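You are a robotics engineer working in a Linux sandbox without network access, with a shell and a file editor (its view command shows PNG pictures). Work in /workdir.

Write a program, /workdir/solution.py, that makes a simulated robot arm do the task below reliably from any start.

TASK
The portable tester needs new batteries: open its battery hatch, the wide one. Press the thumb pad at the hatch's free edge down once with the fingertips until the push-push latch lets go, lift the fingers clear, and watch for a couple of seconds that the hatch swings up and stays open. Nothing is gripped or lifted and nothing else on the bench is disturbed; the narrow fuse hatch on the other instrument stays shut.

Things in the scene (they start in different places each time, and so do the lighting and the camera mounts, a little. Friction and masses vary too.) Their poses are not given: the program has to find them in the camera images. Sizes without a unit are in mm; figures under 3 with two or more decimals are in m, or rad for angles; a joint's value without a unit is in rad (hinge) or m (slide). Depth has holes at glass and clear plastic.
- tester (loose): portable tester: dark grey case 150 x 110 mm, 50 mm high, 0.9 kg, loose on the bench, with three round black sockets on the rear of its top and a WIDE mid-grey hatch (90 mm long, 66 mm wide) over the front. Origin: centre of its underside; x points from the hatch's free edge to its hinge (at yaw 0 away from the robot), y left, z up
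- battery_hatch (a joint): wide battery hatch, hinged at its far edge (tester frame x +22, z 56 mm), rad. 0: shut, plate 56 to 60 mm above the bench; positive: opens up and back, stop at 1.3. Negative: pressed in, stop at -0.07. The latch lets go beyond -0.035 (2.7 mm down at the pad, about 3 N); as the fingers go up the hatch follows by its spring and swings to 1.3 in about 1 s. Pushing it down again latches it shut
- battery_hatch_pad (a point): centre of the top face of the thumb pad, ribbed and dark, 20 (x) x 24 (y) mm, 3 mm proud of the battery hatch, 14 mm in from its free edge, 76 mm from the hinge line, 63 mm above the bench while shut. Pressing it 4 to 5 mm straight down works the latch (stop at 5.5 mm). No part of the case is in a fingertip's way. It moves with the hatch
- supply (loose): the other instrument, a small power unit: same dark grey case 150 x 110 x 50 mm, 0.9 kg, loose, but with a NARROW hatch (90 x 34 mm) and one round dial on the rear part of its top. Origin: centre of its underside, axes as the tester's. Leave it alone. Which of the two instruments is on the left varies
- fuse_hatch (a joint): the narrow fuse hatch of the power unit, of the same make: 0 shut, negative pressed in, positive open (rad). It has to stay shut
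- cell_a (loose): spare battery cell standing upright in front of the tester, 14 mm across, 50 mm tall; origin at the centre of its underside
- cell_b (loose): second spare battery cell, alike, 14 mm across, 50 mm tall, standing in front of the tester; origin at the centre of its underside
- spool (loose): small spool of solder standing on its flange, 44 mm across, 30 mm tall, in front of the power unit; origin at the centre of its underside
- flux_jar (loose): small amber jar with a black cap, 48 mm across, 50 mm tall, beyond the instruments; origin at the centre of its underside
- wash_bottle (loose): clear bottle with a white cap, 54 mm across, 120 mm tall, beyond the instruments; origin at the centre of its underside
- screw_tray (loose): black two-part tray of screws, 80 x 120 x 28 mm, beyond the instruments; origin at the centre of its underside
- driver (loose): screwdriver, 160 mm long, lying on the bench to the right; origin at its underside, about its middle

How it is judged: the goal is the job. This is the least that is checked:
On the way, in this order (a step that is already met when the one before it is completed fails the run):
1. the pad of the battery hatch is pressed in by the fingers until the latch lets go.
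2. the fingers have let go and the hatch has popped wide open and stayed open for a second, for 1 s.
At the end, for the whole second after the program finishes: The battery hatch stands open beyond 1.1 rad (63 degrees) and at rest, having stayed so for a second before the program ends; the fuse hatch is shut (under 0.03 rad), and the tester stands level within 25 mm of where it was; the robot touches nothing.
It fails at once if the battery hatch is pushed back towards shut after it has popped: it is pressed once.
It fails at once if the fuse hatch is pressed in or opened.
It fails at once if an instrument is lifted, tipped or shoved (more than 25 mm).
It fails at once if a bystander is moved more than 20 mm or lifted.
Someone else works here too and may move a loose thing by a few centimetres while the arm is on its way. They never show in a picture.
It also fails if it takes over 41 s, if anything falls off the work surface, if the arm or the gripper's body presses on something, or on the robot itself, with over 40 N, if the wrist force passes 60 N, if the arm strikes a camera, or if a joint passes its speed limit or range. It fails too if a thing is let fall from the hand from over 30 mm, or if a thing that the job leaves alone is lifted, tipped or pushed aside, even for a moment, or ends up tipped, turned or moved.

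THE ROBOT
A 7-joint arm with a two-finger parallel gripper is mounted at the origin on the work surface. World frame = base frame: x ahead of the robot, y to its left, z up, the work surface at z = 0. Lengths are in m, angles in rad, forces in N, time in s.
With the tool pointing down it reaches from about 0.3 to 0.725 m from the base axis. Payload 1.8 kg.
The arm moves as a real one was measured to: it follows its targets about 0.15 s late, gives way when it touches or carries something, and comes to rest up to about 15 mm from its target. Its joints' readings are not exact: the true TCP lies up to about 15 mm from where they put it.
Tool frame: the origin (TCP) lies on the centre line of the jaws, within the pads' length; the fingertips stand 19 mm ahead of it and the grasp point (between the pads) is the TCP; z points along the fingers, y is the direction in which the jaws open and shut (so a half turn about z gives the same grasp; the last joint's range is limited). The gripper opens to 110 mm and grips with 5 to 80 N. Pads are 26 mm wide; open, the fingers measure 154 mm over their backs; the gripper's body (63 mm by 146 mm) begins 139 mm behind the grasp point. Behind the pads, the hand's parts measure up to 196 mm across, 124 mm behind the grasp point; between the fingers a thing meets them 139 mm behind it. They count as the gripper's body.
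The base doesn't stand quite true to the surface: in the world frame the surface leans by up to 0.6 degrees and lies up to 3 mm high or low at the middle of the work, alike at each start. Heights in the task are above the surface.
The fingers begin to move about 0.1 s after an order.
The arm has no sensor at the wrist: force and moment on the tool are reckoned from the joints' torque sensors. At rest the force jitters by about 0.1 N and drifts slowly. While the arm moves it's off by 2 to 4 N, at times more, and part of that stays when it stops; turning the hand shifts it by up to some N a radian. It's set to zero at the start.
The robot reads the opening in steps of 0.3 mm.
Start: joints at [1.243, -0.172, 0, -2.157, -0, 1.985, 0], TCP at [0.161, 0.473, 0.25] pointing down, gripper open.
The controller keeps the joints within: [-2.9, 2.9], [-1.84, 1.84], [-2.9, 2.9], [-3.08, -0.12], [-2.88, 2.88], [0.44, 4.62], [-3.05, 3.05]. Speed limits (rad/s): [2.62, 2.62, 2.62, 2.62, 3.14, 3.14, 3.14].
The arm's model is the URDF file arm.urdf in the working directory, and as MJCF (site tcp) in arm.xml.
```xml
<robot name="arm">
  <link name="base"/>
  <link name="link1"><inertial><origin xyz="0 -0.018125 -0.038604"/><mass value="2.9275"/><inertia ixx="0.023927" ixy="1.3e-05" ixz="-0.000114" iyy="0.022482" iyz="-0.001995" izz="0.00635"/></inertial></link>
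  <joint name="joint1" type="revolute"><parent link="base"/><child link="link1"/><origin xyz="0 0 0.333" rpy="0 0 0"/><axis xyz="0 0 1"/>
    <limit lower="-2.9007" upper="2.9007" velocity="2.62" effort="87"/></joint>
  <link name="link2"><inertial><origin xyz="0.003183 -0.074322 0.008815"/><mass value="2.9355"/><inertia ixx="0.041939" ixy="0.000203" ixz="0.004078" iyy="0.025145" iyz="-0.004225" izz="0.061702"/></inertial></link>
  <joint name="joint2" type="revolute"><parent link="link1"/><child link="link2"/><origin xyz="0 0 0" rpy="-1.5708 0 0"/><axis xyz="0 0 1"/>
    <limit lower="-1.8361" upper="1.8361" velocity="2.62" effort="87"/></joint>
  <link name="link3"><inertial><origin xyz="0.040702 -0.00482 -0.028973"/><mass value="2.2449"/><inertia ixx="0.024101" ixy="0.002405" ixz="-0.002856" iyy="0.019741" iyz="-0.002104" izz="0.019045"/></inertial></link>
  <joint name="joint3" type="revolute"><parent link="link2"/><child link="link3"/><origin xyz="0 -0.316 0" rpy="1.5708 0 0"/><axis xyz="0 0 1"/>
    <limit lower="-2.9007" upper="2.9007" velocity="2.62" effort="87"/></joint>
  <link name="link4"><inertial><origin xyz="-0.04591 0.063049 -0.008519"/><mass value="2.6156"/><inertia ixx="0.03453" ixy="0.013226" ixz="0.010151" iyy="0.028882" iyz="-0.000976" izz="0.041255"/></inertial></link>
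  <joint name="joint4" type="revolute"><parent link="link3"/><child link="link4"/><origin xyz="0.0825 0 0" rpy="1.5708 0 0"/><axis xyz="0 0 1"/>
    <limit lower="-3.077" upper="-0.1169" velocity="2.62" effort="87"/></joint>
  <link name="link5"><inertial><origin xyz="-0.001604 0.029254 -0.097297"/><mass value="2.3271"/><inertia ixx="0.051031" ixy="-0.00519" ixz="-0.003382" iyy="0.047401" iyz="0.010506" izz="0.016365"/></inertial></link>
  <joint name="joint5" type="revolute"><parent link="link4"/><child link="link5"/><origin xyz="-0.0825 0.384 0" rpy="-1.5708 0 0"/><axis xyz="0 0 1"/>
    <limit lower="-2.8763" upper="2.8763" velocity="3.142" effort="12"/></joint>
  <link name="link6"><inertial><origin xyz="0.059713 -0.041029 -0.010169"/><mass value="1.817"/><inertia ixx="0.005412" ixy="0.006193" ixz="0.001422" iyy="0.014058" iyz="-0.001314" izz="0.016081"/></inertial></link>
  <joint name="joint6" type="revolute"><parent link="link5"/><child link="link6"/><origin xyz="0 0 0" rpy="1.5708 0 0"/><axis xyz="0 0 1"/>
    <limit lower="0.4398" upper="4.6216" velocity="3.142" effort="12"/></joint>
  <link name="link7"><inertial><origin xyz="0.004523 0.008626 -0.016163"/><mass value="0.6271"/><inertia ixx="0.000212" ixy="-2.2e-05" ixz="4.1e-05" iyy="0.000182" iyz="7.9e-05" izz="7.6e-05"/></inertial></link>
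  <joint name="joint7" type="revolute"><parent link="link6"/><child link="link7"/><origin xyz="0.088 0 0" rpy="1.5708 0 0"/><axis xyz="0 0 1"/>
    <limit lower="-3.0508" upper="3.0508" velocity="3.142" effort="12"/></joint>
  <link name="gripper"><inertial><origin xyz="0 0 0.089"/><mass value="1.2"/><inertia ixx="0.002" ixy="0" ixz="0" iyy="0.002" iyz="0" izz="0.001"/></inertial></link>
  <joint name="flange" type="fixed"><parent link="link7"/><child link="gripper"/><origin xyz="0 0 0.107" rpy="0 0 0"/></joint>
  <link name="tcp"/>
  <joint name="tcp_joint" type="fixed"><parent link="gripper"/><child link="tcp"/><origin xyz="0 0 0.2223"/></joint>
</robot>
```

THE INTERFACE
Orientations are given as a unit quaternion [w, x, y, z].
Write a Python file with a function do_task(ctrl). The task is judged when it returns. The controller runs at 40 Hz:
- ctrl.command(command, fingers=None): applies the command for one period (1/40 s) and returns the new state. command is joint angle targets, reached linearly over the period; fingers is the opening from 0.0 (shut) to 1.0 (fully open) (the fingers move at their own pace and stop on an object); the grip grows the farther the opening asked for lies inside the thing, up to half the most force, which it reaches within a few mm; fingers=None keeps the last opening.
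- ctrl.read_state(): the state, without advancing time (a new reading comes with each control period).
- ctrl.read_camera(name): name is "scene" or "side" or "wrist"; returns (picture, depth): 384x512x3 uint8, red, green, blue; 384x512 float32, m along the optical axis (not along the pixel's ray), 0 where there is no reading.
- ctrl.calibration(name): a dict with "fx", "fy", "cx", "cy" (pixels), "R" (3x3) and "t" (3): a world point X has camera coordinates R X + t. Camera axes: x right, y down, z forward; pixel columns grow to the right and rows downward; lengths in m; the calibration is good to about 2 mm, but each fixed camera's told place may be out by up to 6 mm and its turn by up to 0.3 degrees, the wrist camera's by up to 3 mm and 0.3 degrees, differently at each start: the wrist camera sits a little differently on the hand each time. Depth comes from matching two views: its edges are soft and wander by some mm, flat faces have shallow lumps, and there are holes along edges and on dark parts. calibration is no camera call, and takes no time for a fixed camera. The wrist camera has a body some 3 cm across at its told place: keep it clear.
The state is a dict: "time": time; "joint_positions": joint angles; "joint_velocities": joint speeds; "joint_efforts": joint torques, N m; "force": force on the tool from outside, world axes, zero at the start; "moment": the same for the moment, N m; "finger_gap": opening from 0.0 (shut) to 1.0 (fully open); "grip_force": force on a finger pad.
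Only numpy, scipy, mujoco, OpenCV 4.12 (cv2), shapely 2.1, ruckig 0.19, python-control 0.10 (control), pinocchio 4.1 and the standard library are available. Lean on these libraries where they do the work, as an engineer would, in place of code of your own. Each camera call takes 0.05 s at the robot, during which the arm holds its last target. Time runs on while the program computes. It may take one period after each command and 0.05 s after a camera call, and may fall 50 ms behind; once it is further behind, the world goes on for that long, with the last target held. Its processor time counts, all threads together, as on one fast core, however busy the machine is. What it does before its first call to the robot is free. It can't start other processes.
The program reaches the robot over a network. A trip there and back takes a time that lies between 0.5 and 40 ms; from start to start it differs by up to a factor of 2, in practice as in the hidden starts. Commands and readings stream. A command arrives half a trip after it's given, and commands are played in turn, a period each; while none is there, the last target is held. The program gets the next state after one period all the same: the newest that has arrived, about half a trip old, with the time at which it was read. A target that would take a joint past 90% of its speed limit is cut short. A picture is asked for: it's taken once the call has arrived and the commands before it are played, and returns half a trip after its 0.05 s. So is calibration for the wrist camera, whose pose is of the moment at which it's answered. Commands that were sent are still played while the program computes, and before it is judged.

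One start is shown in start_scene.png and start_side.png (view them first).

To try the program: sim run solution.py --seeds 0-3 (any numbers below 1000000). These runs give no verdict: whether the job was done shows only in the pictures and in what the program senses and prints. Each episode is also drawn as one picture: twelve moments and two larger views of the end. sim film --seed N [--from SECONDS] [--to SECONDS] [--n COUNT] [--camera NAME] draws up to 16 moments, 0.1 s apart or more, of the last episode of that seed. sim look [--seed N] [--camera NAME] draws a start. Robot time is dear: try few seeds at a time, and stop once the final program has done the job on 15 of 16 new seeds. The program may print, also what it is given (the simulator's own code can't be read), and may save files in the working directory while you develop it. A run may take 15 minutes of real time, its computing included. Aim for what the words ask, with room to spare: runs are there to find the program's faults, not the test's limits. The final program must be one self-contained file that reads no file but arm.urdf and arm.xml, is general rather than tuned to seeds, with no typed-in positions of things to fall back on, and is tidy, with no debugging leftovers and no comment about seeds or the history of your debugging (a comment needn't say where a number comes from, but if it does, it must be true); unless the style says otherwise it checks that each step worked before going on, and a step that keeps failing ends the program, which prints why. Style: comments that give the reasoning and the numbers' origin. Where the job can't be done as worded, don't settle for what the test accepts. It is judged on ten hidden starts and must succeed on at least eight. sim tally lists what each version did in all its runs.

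View /workdir/start_scene.png

View /workdir/start_side.png

```bash
cd /workdir; ls -la; cat arm.xml; sim --help; sim run --help; sim look --help; nproc
```

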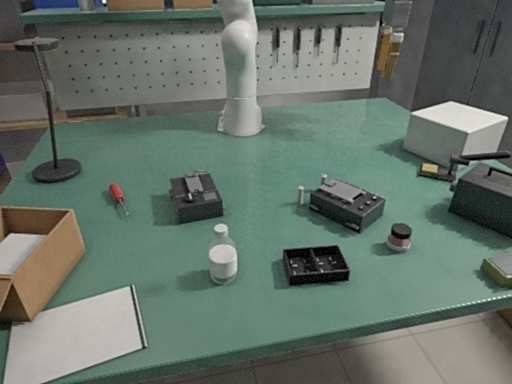

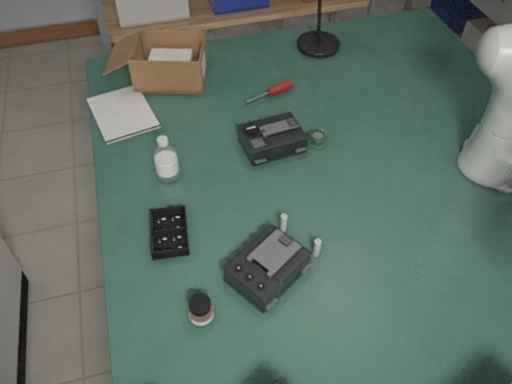

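```text
total 532
drwxr-xr-x  3 agent agent   4096 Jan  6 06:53 .
drwxr-xr-x 23 root  root    4096 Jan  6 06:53 ..
-rw-r--r--  1 agent agent   3548 Jan  1  1970 arm.urdf
-rw-r--r--  1 agent agent   2521 Jan  1  1970 arm.xml
drwxr-xr-x  2 agent agent   4096 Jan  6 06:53 pics
-rw-r--r--  1 agent agent 282982 Jan  1  1970 start_scene.png
-rw-r--r--  1 agent agent 234197 Jan  1  1970 start_side.png
<mujoco model="arm">
  <compiler angle="radian" eulerseq="XYZ"/>
  <worldbody>
    <body name="link1" pos="0 0 0.333" euler="0 0 0">
      <joint name="joint1" axis="0 0 1" range="-2.9007 2.9007" armature="0.135"/>
      <inertial pos="0 -0.018125 -0.038604" mass="2.9275" fullinertia="0.023927 0.022482 0.00635 1.3e-05 -0.000114 -0.001995"/>
      <body name="link2" pos="0 0 0" euler="-1.5708 0 0">
        <joint name="joint2" axis="0 0 1" range="-1.8361 1.8361" armature="0.271"/>
        <inertial pos="0.003183 -0.074322 0.008815" mass="2.9355" fullinertia="0.041939 0.025145 0.061702 0.000203 0.004078 -0.004225"/>
        <body name="link3" pos="0 -0.316 0" euler="1.5708 0 0">
          <joint name="joint3" axis="0 0 1" range="-2.9007 2.9007" armature="0.0984"/>
          <inertial pos="0.040702 -0.00482 -0.028973" mass="2.2449" fullinertia="0.024101 0.019741 0.019045 0.002405 -0.002856 -0.002104"/>
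          <body name="link4" pos="0.0825 0 0" euler="1.5708 0 0">
            <joint name="joint4" axis="0 0 1" range="-3.077 -0.1169" armature="0.0771"/>
            <inertial pos="-0.04591 0.063049 -0.008519" mass="2.6156" fullinertia="0.03453 0.028882 0.041255 0.013226 0.010151 -0.000976"/>
            <body name="link5" pos="-0.0825 0.384 0" euler="-1.5708 0 0">
              <joint name="joint5" axis="0 0 1" range="-2.8763 2.8763" armature="0.0378"/>
              <inertial pos="-0.001604 0.029254 -0.097297" mass="2.3271" fullinertia="0.051031 0.047401 0.016365 -0.00519 -0.003382 0.010506"/>
              <body name="link6" pos="0 0 0" euler="1.5708 0 0">
                <joint name="joint6" axis="0 0 1" range="0.4398 4.6216" armature="0.0402"/>
                <inertial pos="0.059713 -0.041029 -0.010169" mass="1.817" fullinertia="0.005412 0.014058 0.016081 0.006193 0.001422 -0.001314"/>
                <body name="link7" pos="0.088 0 0" euler="1.5708 0 0">
                  <joint name="joint7" axis="0 0 1" range="-3.0508 3.0508" armature="0.0228"/>
                  <inertial pos="0.004523 0.008626 -0.016163" mass="0.6271" fullinertia="0.000212 0.000182 7.6e-05 -2.2e-05 4.1e-05 7.9e-05"/>
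                  <body name="gripper" pos="0 0 0.107" euler="0 0 0">
                    <inertial pos="0 0 0.089" mass="1.2" diaginertia="0.002 0.002 0.001"/>
                    <site name="tcp" pos="0 0 0.2223"/>
                  </body>
                </body>
              </body>
            </body>
          </body>
        </body>
      </body>
    </body>
  </worldbody>
</mujoco>usage: sim [-h] {run,look,film,tally} ...

positional arguments:
  {run,look,film,tally}

options:
  -h, --help            show this help message and exit
usage: sim run [-h] [--seeds SEEDS] [--film] program

positional arguments:
  program

options:
  -h, --help     show this help message and exit
  --seeds SEEDS
  --film
usage: sim look [-h] [--seed SEED] [--camera CAMERA]

options:
  -h, --help       show this help message and exit
  --seed SEED
  --camera CAMERA
4
```

```bash
cd /workdir; mkdir -p data; cat > grab.py <<'E'
import numpy as np, pickle, time, os
def do_task(ctrl):
    d={}
    for n in ("scene","side","wrist"):
        d[n]=(ctrl.read_camera(n),ctrl.calibration(n))
    d['s']=ctrl.read_state()
    k=len(os.listdir('data'))
    pickle.dump(d,open(f'data/g{int(time.time()*1000)}.pkl','wb'))
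    print(d['s']); 
    for n in ("scene","side","wrist"): print(n,d[n][1])
E
sim run grab.py --seeds 0-3; ls data pics; sim look --seed 1 --camera wrist
```

```text
seed 0: ran (1.58 s)
  peaks (forces smoothed over 0.04 s; joint_speed as a share of its limit): {'wrist_N': 0.05, 'joint_speed': 0.0}
  printed:
    {'time': 0.2667, 'joint_positions': array([ 1.24300031e+00, -1.70251650e-01,  7.48249270e-07, -2.15697970e+00,
           -4.14539673e-06,  1.98540251e+00,  4.41209861e-06]), 'joint_velocities': array([-0.00031935,  0.00010881,  0.00033144,  0.00012561, -0.00060445,
           -0.00010742,  0.00108124]), 'joint_efforts': array([ 1.37000367e-01, -2.75577863e+01,  1.99810534e-03,  2.53985010e+01,
            7.51402330e-01,  2.74315523e+00, -9.32301800e-02]), 'force': array([-0.04277723, -0.19292465,  0.09724614]), 'moment': array([-0.03279191,  0.00979481,  0.0150835 ]), 'grip_force': 0.0, 'finger_gap': 0.9992307692307694}
    scene {'fx': 368.1113296431123, 'fy': 368.1113296431123, 'cx': 252.4237129016719, 'cy': 191.5292271014747, 'R': array([[ 0.20744757,  0.97822917,  0.00576066],
           [ 0.56708692, -0.11545642, -0.81552574],
           [-0.79710597,  0.17244563, -0.57869213]]), 't': array([-0.05455363, -0.29998436,  1.39576706])}
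    side {'fx': 503.2191418797942, 'fy': 503.2191418797942, 'cx': 253.06959501679412, 'cy': 178.13411844070413, 'R': array([[-0.98138008,  0.19184314,  0.00945226],
           [ 0.13166864,  0.70775333, -0.69408111],
           [-0.13984457, -0.67991281, -0.71983475]]), 't': array([0.61601186, 0.02309183, 1.2135519 ])}
    wrist {'fx': 393.6178118611037, 'fy': 393.6178118611037, 'cx': 249.70368210674508, 'cy': 191.1610019103443, 'R': array([[ 9.47020667e-01, -3.21172556e-01, -2.11487426e-04],
           [-3.13663896e-01, -9.25021522e-01,  2.14359848e-01],
           [-6.90421308e-02, -2.02936870e-01, -9.76754734e-01]]), 't': array([0.02080381, 0.46062637, 0.56373714])}
seed 1: ran (1.57 s)
  peaks (forces smoothed over 0.04 s; joint_speed as a share of its limit): {'wrist_N': 0.05, 'joint_speed': 0.0}
  printed:
    {'time': 0.2583, 'joint_positions': array([ 1.24299550e+00, -1.70253378e-01, -3.07935995e-06, -2.15698366e+00,
           -3.14647620e-06,  1.98541051e+00,  4.11260162e-07]), 'joint_velocities': array([-2.02218634e-04, -2.53594822e-04,  1.28310172e-04, -3.02109254e-04,
           -1.19412898e-05,  6.89423144e-04,  2.31686692e-04]), 'joint_efforts': array([ 1.20056093e-01, -2.76429911e+01, -2.23793562e-02,  2.53965254e+01,
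            7.71746502e-01,  2.69442622e+00, -8.63070004e-02]), 'force': array([-0.08555727,  0.04428973, -0.05539622]), 'moment': array([-0.00304424, -0.00038633,  0.00078778]), 'grip_force': 0.0, 'finger_gap': 0.9992307692307694}
    scene {'fx': 368.1113296431123, 'fy': 368.1113296431123, 'cx': 252.4237129016719, 'cy': 191.5292271014747, 'R': array([[ 0.24517887,  0.96943567,  0.009044  ],
           [ 0.53363676, -0.12716138, -0.83609915],
           [-0.8093943 ,  0.20982005, -0.5485038 ]]), 't': array([-0.08677649, -0.28409999,  1.38887793])}
    side {'fx': 503.2191418797942, 'fy': 503.2191418797942, 'cx': 253.06959501679412, 'cy': 178.13411844070413, 'R': array([[-0.97373895,  0.22667566, -0.02122735],
           [ 0.17851835,  0.70233636, -0.68909712],
           [-0.14129281, -0.67479018, -0.72435803]]), 't': array([ 0.6097257 , -0.01376096,  1.23516553])}
    wrist {'fx': 393.6178118611037, 'fy': 393.6178118611037, 'cx': 249.70368210674508, 'cy': 191.1610019103443, 'R': array([[ 9.47020657e-01, -3.21172586e-01, -2.11509931e-04],
           [-3.13663923e-01, -9.25021520e-01,  2.14359815e-01],
           [-6.90421475e-02, -2.02936830e-01, -9.76754741e-01]]), 't': array([0.02080256, 0.46062597, 0.56373843])}
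seed 2: ran (1.57 s)
  peaks (forces smoothed over 0.04 s; joint_speed as a share of its limit): {'wrist_N': 0.05, 'joint_speed': 0.0}
  printed:
    {'time': 0.2583, 'joint_positions': array([ 1.24299640e+00, -1.70253649e-01, -3.34144580e-06, -2.15698339e+00,
            1.30588409e-06,  1.98541519e+00, -1.93546204e-06]), 'joint_velocities': array([-2.24385109e-04,  1.31903809e-04, -5.35974807e-04,  7.86888540e-06,
            5.67983860e-04,  9.56686217e-04,  6.94399609e-04]), 'joint_efforts': array([  0.21591121, -27.58250699,   0.07011615,  25.46334335,
             0.73973915,   2.71423469,  -0.10475347]), 'force': array([-0.04731904, -0.37584391, -0.08352314]), 'moment': array([ 0.00739495, -0.00907367, -0.04108751]), 'grip_force': 0.0, 'finger_gap': 0.9992307692307694}
    scene {'fx': 368.1113296431123, 'fy': 368.1113296431123, 'cx': 252.4237129016719, 'cy': 191.5292271014747, 'R': array([[ 0.195009  ,  0.98062241, -0.01873998],
           [ 0.55776643, -0.12659474, -0.82028677],
           [-0.80676397,  0.14951077, -0.57164537]]), 't': array([-0.03419307, -0.3093363 ,  1.40585905])}
    side {'fx': 503.2191418797942, 'fy': 503.2191418797942, 'cx': 253.06959501679412, 'cy': 178.13411844070413, 'R': array([[-0.98439264,  0.17594059, -0.00400408],
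           [ 0.13073624,  0.71586341, -0.68589184],
           [-0.11780984, -0.67571036, -0.72769248]]), 't': array([0.63382655, 0.02322785, 1.23874089])}
    wrist {'fx': 393.6178118611037, 'fy': 393.6178118611037, 'cx': 249.70368210674508, 'cy': 191.1610019103443, 'R': array([[ 9.47020657e-01, -3.21172586e-01, -2.11509931e-04],
           [-3.13663923e-01, -9.25021520e-01,  2.14359815e-01],
           [-6.90421475e-02, -2.02936830e-01, -9.76754741e-01]]), 't': array([0.02080167, 0.46062458, 0.56373949])}
seed 3: ran (1.54 s)
  peaks (forces smoothed over 0.04 s; joint_speed as a share of its limit): {'wrist_N': 0.05, 'joint_speed': 0.0}
  printed:
    {'time': 0.2333, 'joint_positions': array([ 1.24300463e+00, -1.70245675e-01,  3.41135647e-06, -2.15698175e+00,
            2.95349932e-06,  1.98541096e+00, -2.55146875e-06]), 'joint_velocities': array([ 0.00032025,  0.00074537,  0.00020817,  0.0004391 ,  0.00039529,
           -0.00052612, -0.00058028]), 'joint_efforts': array([ -0.03770514, -27.56069273,  -0.17522556,  25.35355853,
             0.71856531,   2.67793412,  -0.07914302]), 'force': array([-0.35015005,  0.05267825,  0.01161178]), 'moment': array([0.00506937, 0.0082741 , 0.02028646]), 'grip_force': 0.0, 'finger_gap': 0.9992307692307694}
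    scene {'fx': 368.1113296431123, 'fy': 368.1113296431123, 'cx': 252.4237129016719, 'cy': 191.5292271014747, 'R': array([[ 0.20904706,  0.9778874 , -0.00596286],
           [ 0.55919284, -0.12453884, -0.81963006],
           [-0.80224852,  0.16800687, -0.57286212]]), 't': array([-0.04496949, -0.31155697,  1.40729056])}
    side {'fx': 503.2191418797942, 'fy': 503.2191418797942, 'cx': 253.06959501679412, 'cy': 178.13411844070413, 'R': array([[-0.98194444,  0.18916689, -0.00100228],
           [ 0.13320677,  0.68768025, -0.71368889],
           [-0.13431706, -0.70093635, -0.70046211]]), 't': array([0.60293465, 0.03980808, 1.22104384])}
    wrist {'fx': 393.6178118611037, 'fy': 393.6178118611037, 'cx': 249.70368210674508, 'cy': 191.1610019103443, 'R': array([[ 9.47020773e-01, -3.21172245e-01, -2.11376940e-04],
           [-3.13663626e-01, -9.25021651e-01,  2.14359684e-01],
           [-6.90419092e-02, -2.02936772e-01, -9.76754770e-01]]), 't': array([0.02080301, 0.46062557, 0.56373774])}
4 run
data:
g1799218426121.pkl
g1799218426207.pkl
g1799218426264.pkl
g1799218426284.pkl

pics:
picture: /workdir/pics/look_1.png
```

```bash
cd /workdir; cat > v1.py <<'E'
import numpy as np,pickle,glob,cv2
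rows=[]
for f in sorted(glob.glob('data/g*.pkl')):
    d=pickle.load(open(f,'rb')); r=[]
    for n in ("scene","side"):
        (im,dp),c=d[n]
        v,u=np.mgrid[:384,:512]
        P=(np.stack([(u-c['cx'])/c['fx']*dp,(v-c['cy'])/c['fy']*dp,dp],-1)-c['t'])@c['R']
        h=cv2.applyColorMap(np.clip((P[...,2]+.01)/.09*255,0,255).astype('u1'),cv2.COLORMAP_TURBO);h[dp==0]=0
        r+=[im[...,::-1],h]
    rows.append(np.hstack(r))
cv2.imwrite('pics/a.png',np.vstack(rows))
E
python v1.py
```

View /workdir/pics/a.png

View /workdir/pics/look_1.png

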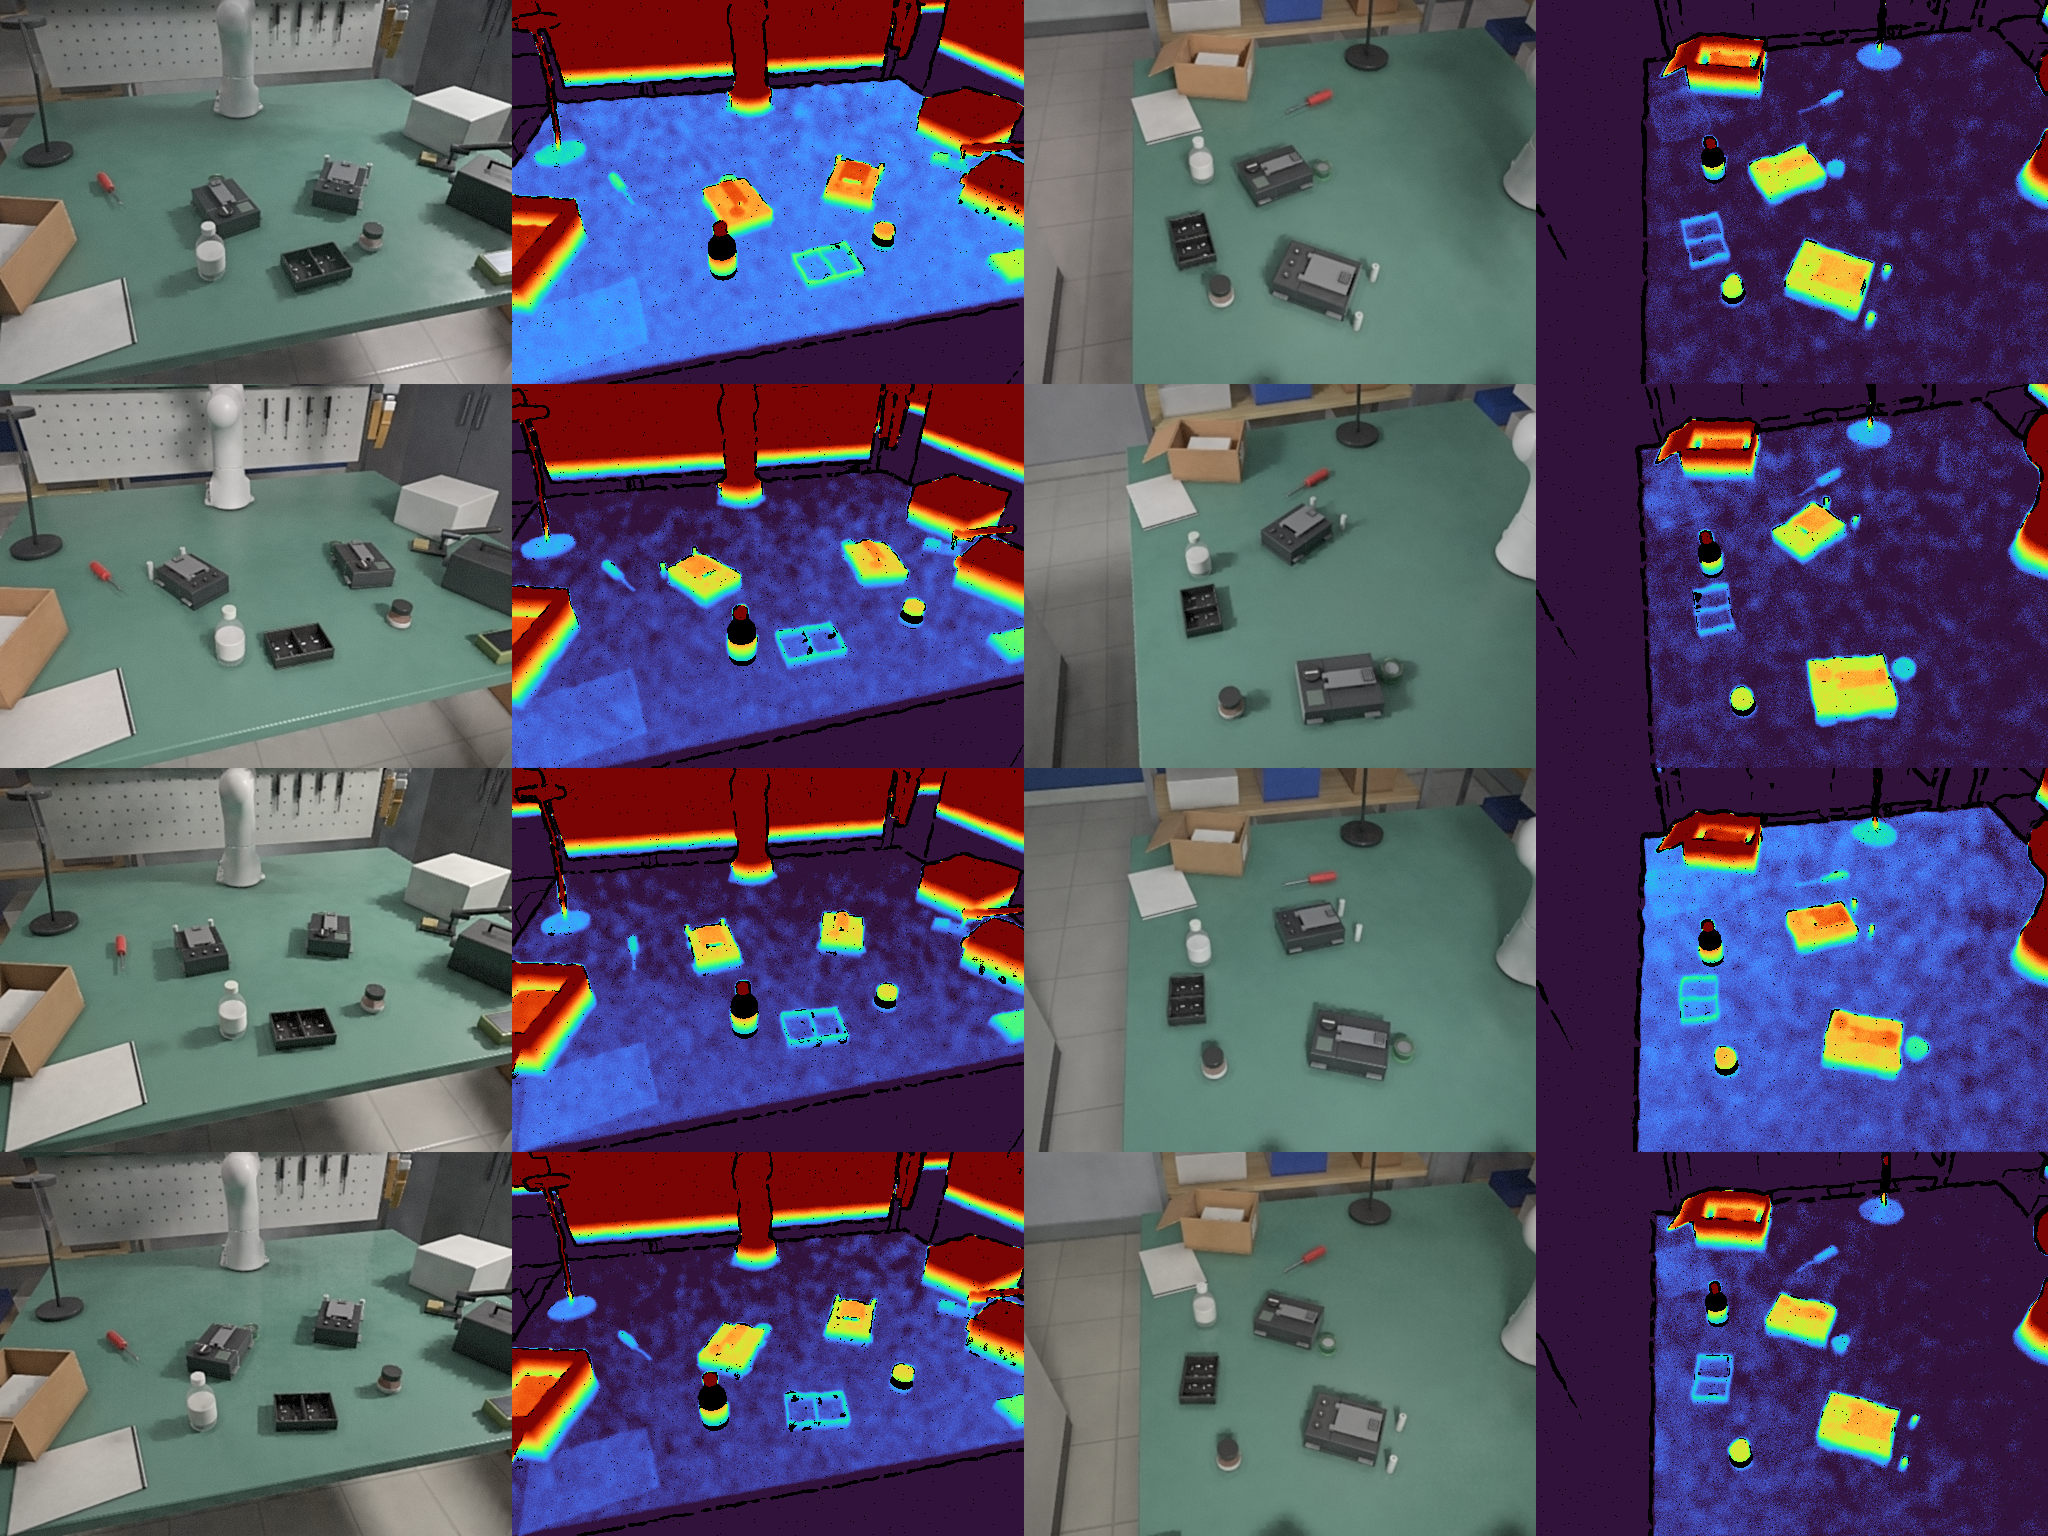

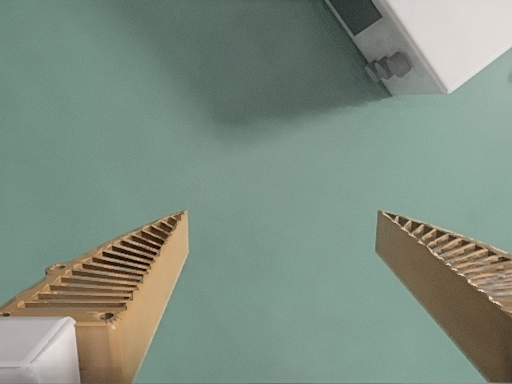

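```bash
cd /workdir; cat > v2.py <<'E'
import numpy as np,pickle,glob,cv2,mujoco
np.set_printoptions(precision=4,suppress=True)
m=mujoco.MjModel.from_xml_path('arm.xml');D=mujoco.MjData(m)
rows=[]
for f in sorted(glob.glob('data/g*.pkl')):
    d=pickle.load(open(f,'rb')); r=[]
    D.qpos[:]=d['s']['joint_positions'];mujoco.mj_kinematics(m,D);Rt=D.site_xmat[0].reshape(3,3);p=D.site_xpos[0]
    (im,dp),c=d['wrist'];print(Rt,p,'cam',Rt.T@(-c['R'].T@c['t']-p),c['R']@Rt)
    for n in ("scene","side","wrist"):
        (im,dp),c=d[n]
        print(n,-c['R'].T@c['t'])
        v,u=np.mgrid[:384,:512]
        P=(np.stack([(u-c['cx'])/c['fx']*dp,(v-c['cy'])/c['fy']*dp,dp],-1)-c['t'])@c['R']
        ok=(dp>0)&(abs(P[...,2])<.025)&(P[...,0]>.2)&(P[...,0]<.8)&(abs(P[...,1])<.4)
        if n=='wrist':
            h=cv2.applyColorMap(np.clip((dp)/.5*255,0,255).astype('u1'),cv2.COLORMAP_TURBO);h[dp==0]=0
            cv2.imwrite('pics/b.png',np.hstack([im[...,::-1],h]));continue
        Q=P[ok];A=np.c_[Q[:,:2],np.ones(len(Q))];k=np.ones(len(Q),bool)
        for i in range(4):
            pl=np.linalg.lstsq(A[k],Q[k,2],rcond=None)[0];e=A@pl-Q[:,2];k=abs(e)<2.5*e[k].std()
        print(pl,e[k].std())
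        X,Y=np.meshgrid(np.arange(.75,.3,-.001),np.arange(.4,-.4,-.001),indexing='ij')
        W=np.stack([X,Y,pl[0]*X+pl[1]*Y+pl[2]+.06],-1)@c['R'].T+c['t']
        r.append(cv2.remap(im[...,::-1],(W[...,0]/W[...,2]*c['fx']+c['cx']).astype('f4'),(W[...,1]/W[...,2]*c['fy']+c['cy']).astype('f4'),cv2.INTER_CUBIC))
    rows.append(np.hstack(r))
cv2.imwrite('pics/a.png',np.vstack(rows))
E
python v2.py
```

View /workdir/pics/a.png

View /workdir/pics/b.png

```text
[[ 0.322   0.9468 -0.0004]
 [ 0.9468 -0.322  -0.0013]
 [-0.0013 -0.     -1.    ]] [0.161  0.4733 0.2493] cam [ 0.0706 -0.0212 -0.2027] [[ 0.0008  1.      0.0002]
 [-0.977   0.0009 -0.2131]
 [-0.2131 -0.      0.977 ]]
scene [ 1.294  -0.222   0.5634]
[0.0019 0.0024 0.0025] 0.001522171836491114
side [0.7712 0.6906 0.8838]
[ 0.0017  0.0018 -0.0108] 0.002100368518649825
wrist [0.1637 0.5472 0.4519]
[[ 0.322   0.9468 -0.0004]
 [ 0.9468 -0.322  -0.0012]
 [-0.0013 -0.     -1.    ]] [0.161  0.4733 0.2493] cam [ 0.0706 -0.0212 -0.2027] [[ 0.0008  1.      0.0002]
 [-0.977   0.0009 -0.2131]
 [-0.2131 -0.      0.977 ]]
scene [ 1.297  -0.2434  0.5251]
[ 0.007   0.0024 -0.0091] 0.0015228191160973857
side [0.7707 0.7049 0.8982]
[ 0.0031 -0.0023 -0.0102] 0.0021382356414909845
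wrist [0.1637 0.5472 0.4519]
[[ 0.3219  0.9468 -0.0004]
 [ 0.9468 -0.3219 -0.0013]
 [-0.0013 -0.     -1.    ]] [0.1609 0.4733 0.2493] cam [ 0.0705 -0.0212 -0.2027] [[ 0.0008  1.      0.0002]
 [-0.977   0.0008 -0.2131]
 [-0.2131 -0.      0.977 ]]
scene [ 1.3126 -0.2313  0.5506]
[ 0.0082 -0.0031 -0.0112] 0.0015455803810319876
side [0.7508 0.7144 0.8843]
[ 0.0073 -0.0063 -0.0049] 0.0020553602555407986
wrist [0.1637 0.5472 0.4519]
[[ 0.322   0.9468 -0.0004]
 [ 0.9468 -0.322  -0.0012]
 [-0.0013 -0.     -1.    ]] [0.161  0.4733 0.2493] cam [ 0.0705 -0.0212 -0.2027] [[ 0.0008  1.      0.0002]
 [-0.977   0.0009 -0.2131]
 [-0.2131 -0.      0.977 ]]
scene [ 1.3134 -0.2158  0.5493]
[ 0.0073  0.0037 -0.0101] 0.001482311762177443
side [0.7668 0.7089 0.9199]
[ 0.0114  0.0013 -0.0147] 0.0021422543120127474
wrist [0.1637 0.5472 0.4519]
```

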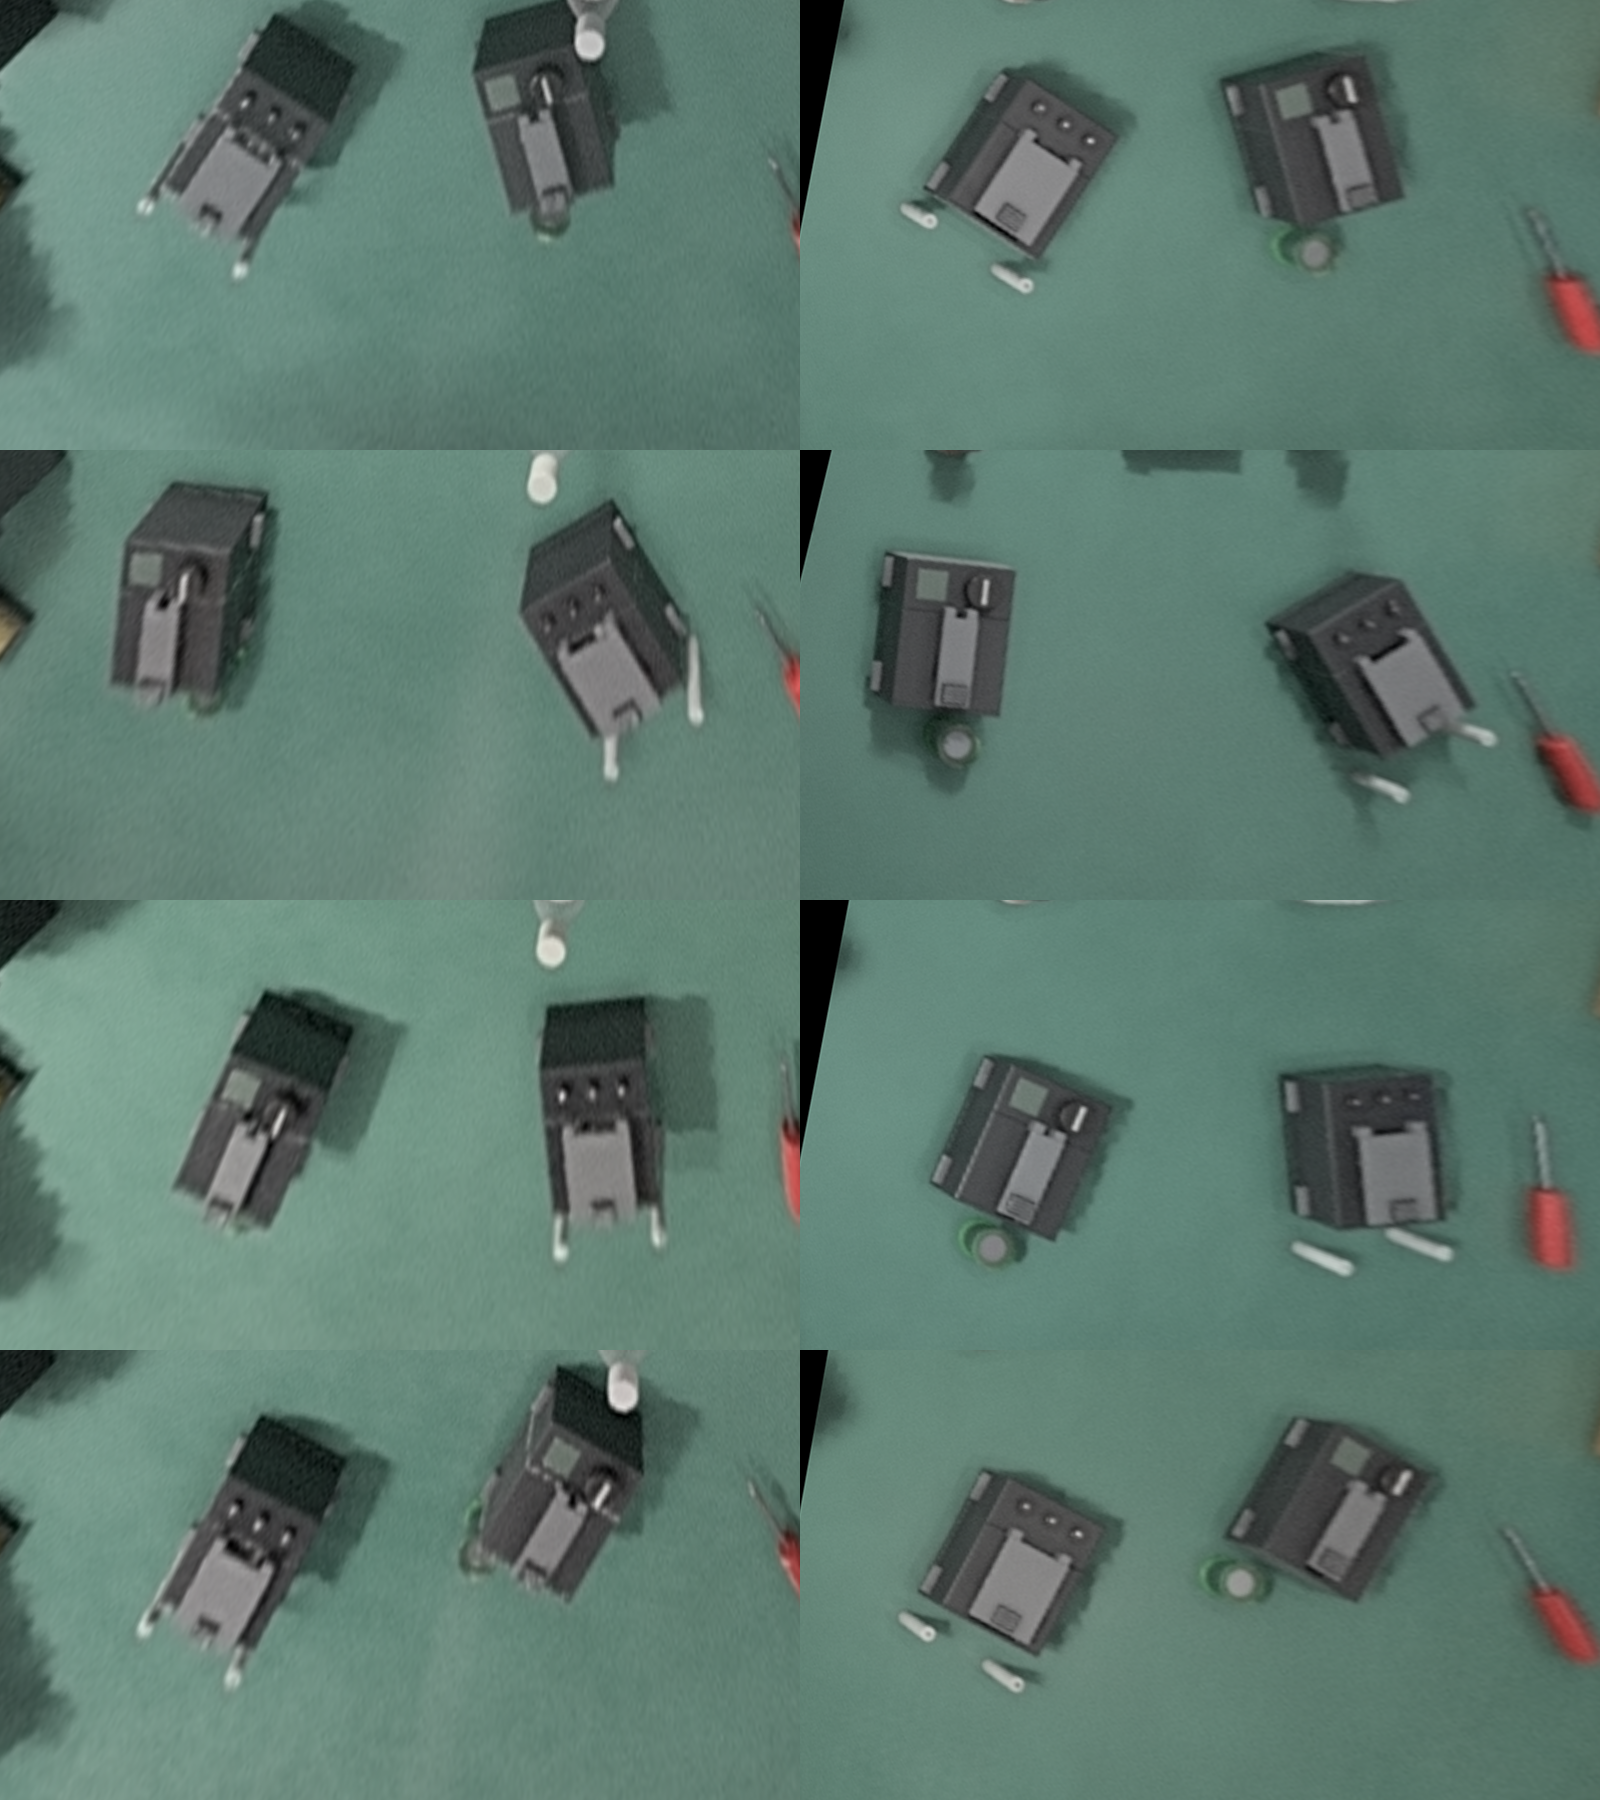

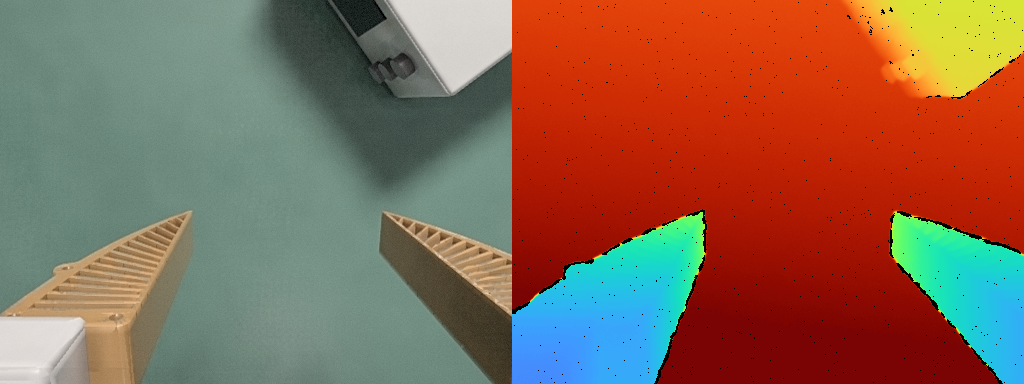

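```bash
cd /workdir; cat > base.py <<'E'
import cv2
import mujoco
import numpy as np
from scipy.optimize import minimize
from scipy.spatial.transform import Rotation
cv2.setNumThreads(1)
DT=1/40
class Failure(Exception): pass
def rot_z(a):
    c,s=np.cos(a),np.sin(a); return np.array([[c,-s,0],[s,c,0],[0,0,1.]])
class View:
    def __init__(s,picture,depth,cal):
        s.R,s.t=np.array(cal['R']),np.array(cal['t']); s.f=np.array([cal['fx'],cal['fy']]); s.c=np.array([cal['cx'],cal['cy']])
        s.grey=cv2.cvtColor(picture,cv2.COLOR_RGB2GRAY).astype('f4')
        v,u=np.nonzero(depth>0); d=depth[v,u]
        s.points=(np.c_[(np.c_[u,v]-s.c)/s.f*d[:,None],d]-s.t)@s.R
        P=s.points[::7]; P=P[(abs(P[:,2])<.03)&(np.hypot(P[:,0],P[:,1])<.8)&(P[:,0]>.2)]
        A=np.c_[P[:,:2],np.ones(len(P))]; k=abs(P[:,2]-np.median(P[:,2]))<.01
        for _ in range(4):
            s.plane=np.linalg.lstsq(A[k],P[k,2],rcond=None)[0]; e=A@s.plane-P[:,2]; k=abs(e)<2.5*e[k].std()
        s.heights=s.points[:,2]-s.bench(s.points)
    def bench(s,p): return p[...,:2]@s.plane[:2]+s.plane[2]
    def project(s,p):
        c=p@s.R.T+s.t; return c[...,:2]/c[...,2:]*s.f+s.c
def find_cases(view):
    cell=.004; org=np.array([.2,-.55])
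    top=view.points[(view.heights>.04)&(view.heights<.075),:2]
    ij=np.floor((top-org)/cell).astype(int); ij=ij[((ij>=0)&(ij<[170,275])).all(1)]
    g=np.zeros((170,275),'u1'); g[ij[:,0],ij[:,1]]=1
    g=cv2.morphologyEx(g,cv2.MORPH_CLOSE,np.ones((3,3),'u1'))
    g=cv2.morphologyEx(g,cv2.MORPH_OPEN,cv2.getStructuringElement(cv2.MORPH_ELLIPSE,(13,13)))
    out=[]
    for c in cv2.findContours(g,cv2.RETR_EXTERNAL,cv2.CHAIN_APPROX_NONE)[0]:
        ctr,(a,b),ang=cv2.minAreaRect(c[:,0,::-1].copy())
        yaw=np.radians(ang)+(np.pi/2 if b>a else 0); yaw=(yaw+np.pi/2)%np.pi-np.pi/2
        out.append((np.r_[org+(np.array(ctr)+.5)*cell,yaw],max(a,b)*cell,min(a,b)*cell))
    return out
class Arm:
    def __init__(s,ctrl):
        s.m=mujoco.MjModel.from_xml_path('arm.xml'); s.d=mujoco.MjData(s.m); s.ctrl=ctrl
        s.state=ctrl.read_state(); s.q=np.array(s.state['joint_positions']); s.log=[]
    def fk(s,q):
        s.d.qpos[:]=q; mujoco.mj_kinematics(s.m,s.d); return s.d.site_xpos[0].copy(),s.d.site_xmat[0].reshape(3,3).copy()
    def ik(s,p,R,q):
        J=np.zeros((6,7))
        for _ in range(30):
            p0,R0=s.fk(q); e=np.r_[p-p0,Rotation.from_matrix(R@R0.T).as_rotvec()]
            if abs(e).max()<1e-5:break
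            mujoco.mj_comPos(s.m,s.d); mujoco.mj_jacSite(s.m,s.d,J[:3],J[3:],0)
            q=q+J.T@np.linalg.solve(J@J.T+1e-5*np.eye(6),e)
        return q
    def send(s,q,f=None):
        s.q=q; s.state=s.ctrl.command(q,f); s.log.append((q,s.state))
    def move(s,p,yaw,T,f=None):
        p0,R0=s.fk(s.q); y0=np.arctan2(R0[1,0],R0[0,0]); n=int(T/DT)
        for i in range(1,n+1):
            u=i/n; u=u**3*(10-15*u+6*u*u)
            s.send(s.ik(p0+u*(p-p0),rot_z(y0+u*(yaw-y0))@np.diag([1,-1,-1]),s.q),f)
    def hold(s,T,f=None):
        for _ in range(int(T/DT)): s.send(s.q,f)
E
cat > v3.py <<'E'
from base import *
import glob,pickle
np.set_printoptions(precision=3,suppress=True)
for f in sorted(glob.glob('data/g*.pkl')):
    d=pickle.load(open(f,'rb'))
    for n in ('scene','side'):
        print(n,[(p,round(a,3),round(b,3)) for p,a,b in find_cases(View(*d[n][0],d[n][1]))])
E
python v3.py
cat base.py > t1.py; cat >> t1.py <<'E'
import pickle,time
def do_task(ctrl):
    np.set_printoptions(precision=4,suppress=True)
    arm=Arm(ctrl); shots=[]
    def look(n):
        pic,dep=ctrl.read_camera(n); c=ctrl.calibration(n); shots.append((n,pic,dep,c,arm.state)); return View(pic,dep,c)
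    v=look('side'); look('scene')
    best=None
    for p,a,b in find_cases(v):
        if not(.12<a<.19 and .08<b<.14): continue
        L=np.array([[x,y,0] for x in np.arange(-.05,0,.005) for y in (-.026,.026)])@rot_z(p[2]).T+[p[0],p[1],0]; L[:,2]=v.bench(L)+.06
        uv=v.project(L).round().astype(int); s=v.grey[uv[:,1],uv[:,0]].mean()
        if best is None or s>best[0]: best=(s,p)
    p=best[1]; print(p); pad=np.r_[p[:2],0]+rot_z(p[2])@[-.054,0,.063]
    for h,T in ((.14,2.5),(.07,1),(.03,1)):
        g=pad+[0,0,h+.019]; arm.move(g,p[2],T,0.); arm.hold(.6); look('wrist')
        print(arm.state['time'],arm.fk(arm.state['joint_positions'])[0]-g,arm.state['force'],arm.state['finger_gap'],arm.state['grip_force'])
    look('side');look('scene')
    arm.move(g+[0,0,-.008],p[2],2); arm.hold(.5)
    pickle.dump((shots,arm.log,p),open(f'data/h{int(time.time()*1000)}.pkl','wb'))
E
sim run t1.py --seeds 0-1
```

```text
scene [(array([ 0.605, -0.14 ,  0.266]), 0.158, 0.117), (array([ 0.577,  0.163, -0.598]), 0.161, 0.111)]
side [(array([ 0.607, -0.143,  0.245]), 0.161, 0.12), (array([ 0.58 ,  0.161, -0.588]), 0.146, 0.119)]
scene [(array([ 0.562,  0.244, -0.107]), 0.162, 0.117), (array([ 0.533, -0.199,  0.507]), 0.155, 0.122)]
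side [(array([ 0.56 ,  0.242, -0.083]), 0.155, 0.119), (array([ 0.53 , -0.202,  0.552]), 0.158, 0.116)]
scene [(array([ 0.498, -0.196,  0.105]), 0.149, 0.108), (array([ 0.492,  0.16 , -0.381]), 0.158, 0.111)]
side [(array([ 0.495, -0.194,  0.053]), 0.159, 0.121), (array([ 0.492,  0.16 , -0.405]), 0.151, 0.12)]
scene [(array([ 0.574, -0.161, -0.499]), 0.153, 0.118), (array([ 0.524,  0.166, -0.525]), 0.149, 0.107)]
side [(array([ 0.585, -0.157, -0.519]), 0.152, 0.123), (array([ 0.531,  0.168, -0.464]), 0.145, 0.12)]
seed 0: ran (10.92 s, 0.2 s of it while the program computed)
  peaks (forces smoothed over 0.04 s; joint_speed as a share of its limit): {'wrist_N': 1.05, 'joint_speed': 0.21}
  printed:
    [ 0.5796  0.1606 -0.5743]
    3.425 [-0.0018 -0.003  -0.0026] [ 4.0468 -5.6103 -1.2322] 0.004615384615384616 0.0
    5.1167 [-0.0035 -0.004  -0.0016] [ 1.3487 -6.0542 -0.917 ] 0.004615384615384616 0.0
    6.8083 [-0.0038 -0.0043 -0.0007] [ 2.4987 -5.3349 -0.581 ] 0.004615384615384616 0.0
seed 1: ran (10.7 s)
  peaks (forces smoothed over 0.04 s; joint_speed as a share of its limit): {'wrist_N': 1.61, 'joint_speed': 0.34}
  printed:
    [ 0.529  -0.2016  0.5586]
    3.2167 [-0.0058  0.0007 -0.003 ] [-2.0614  1.6382  0.1636] 0.004615384615384616 0.0
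    4.9083 [-0.007   0.0033 -0.0016] [-1.5473  1.078   0.8971] 0.004615384615384616 0.0
    6.5917 [-0.0074  0.0033  0.0003] [-3.3931  1.3045 -0.3818] 0.004615384615384616 0.0
seed 0 drawn, picture: /workdir/pics/film_6_0.png
seed 1 drawn, picture: /workdir/pics/film_6_1.png
2 run
```

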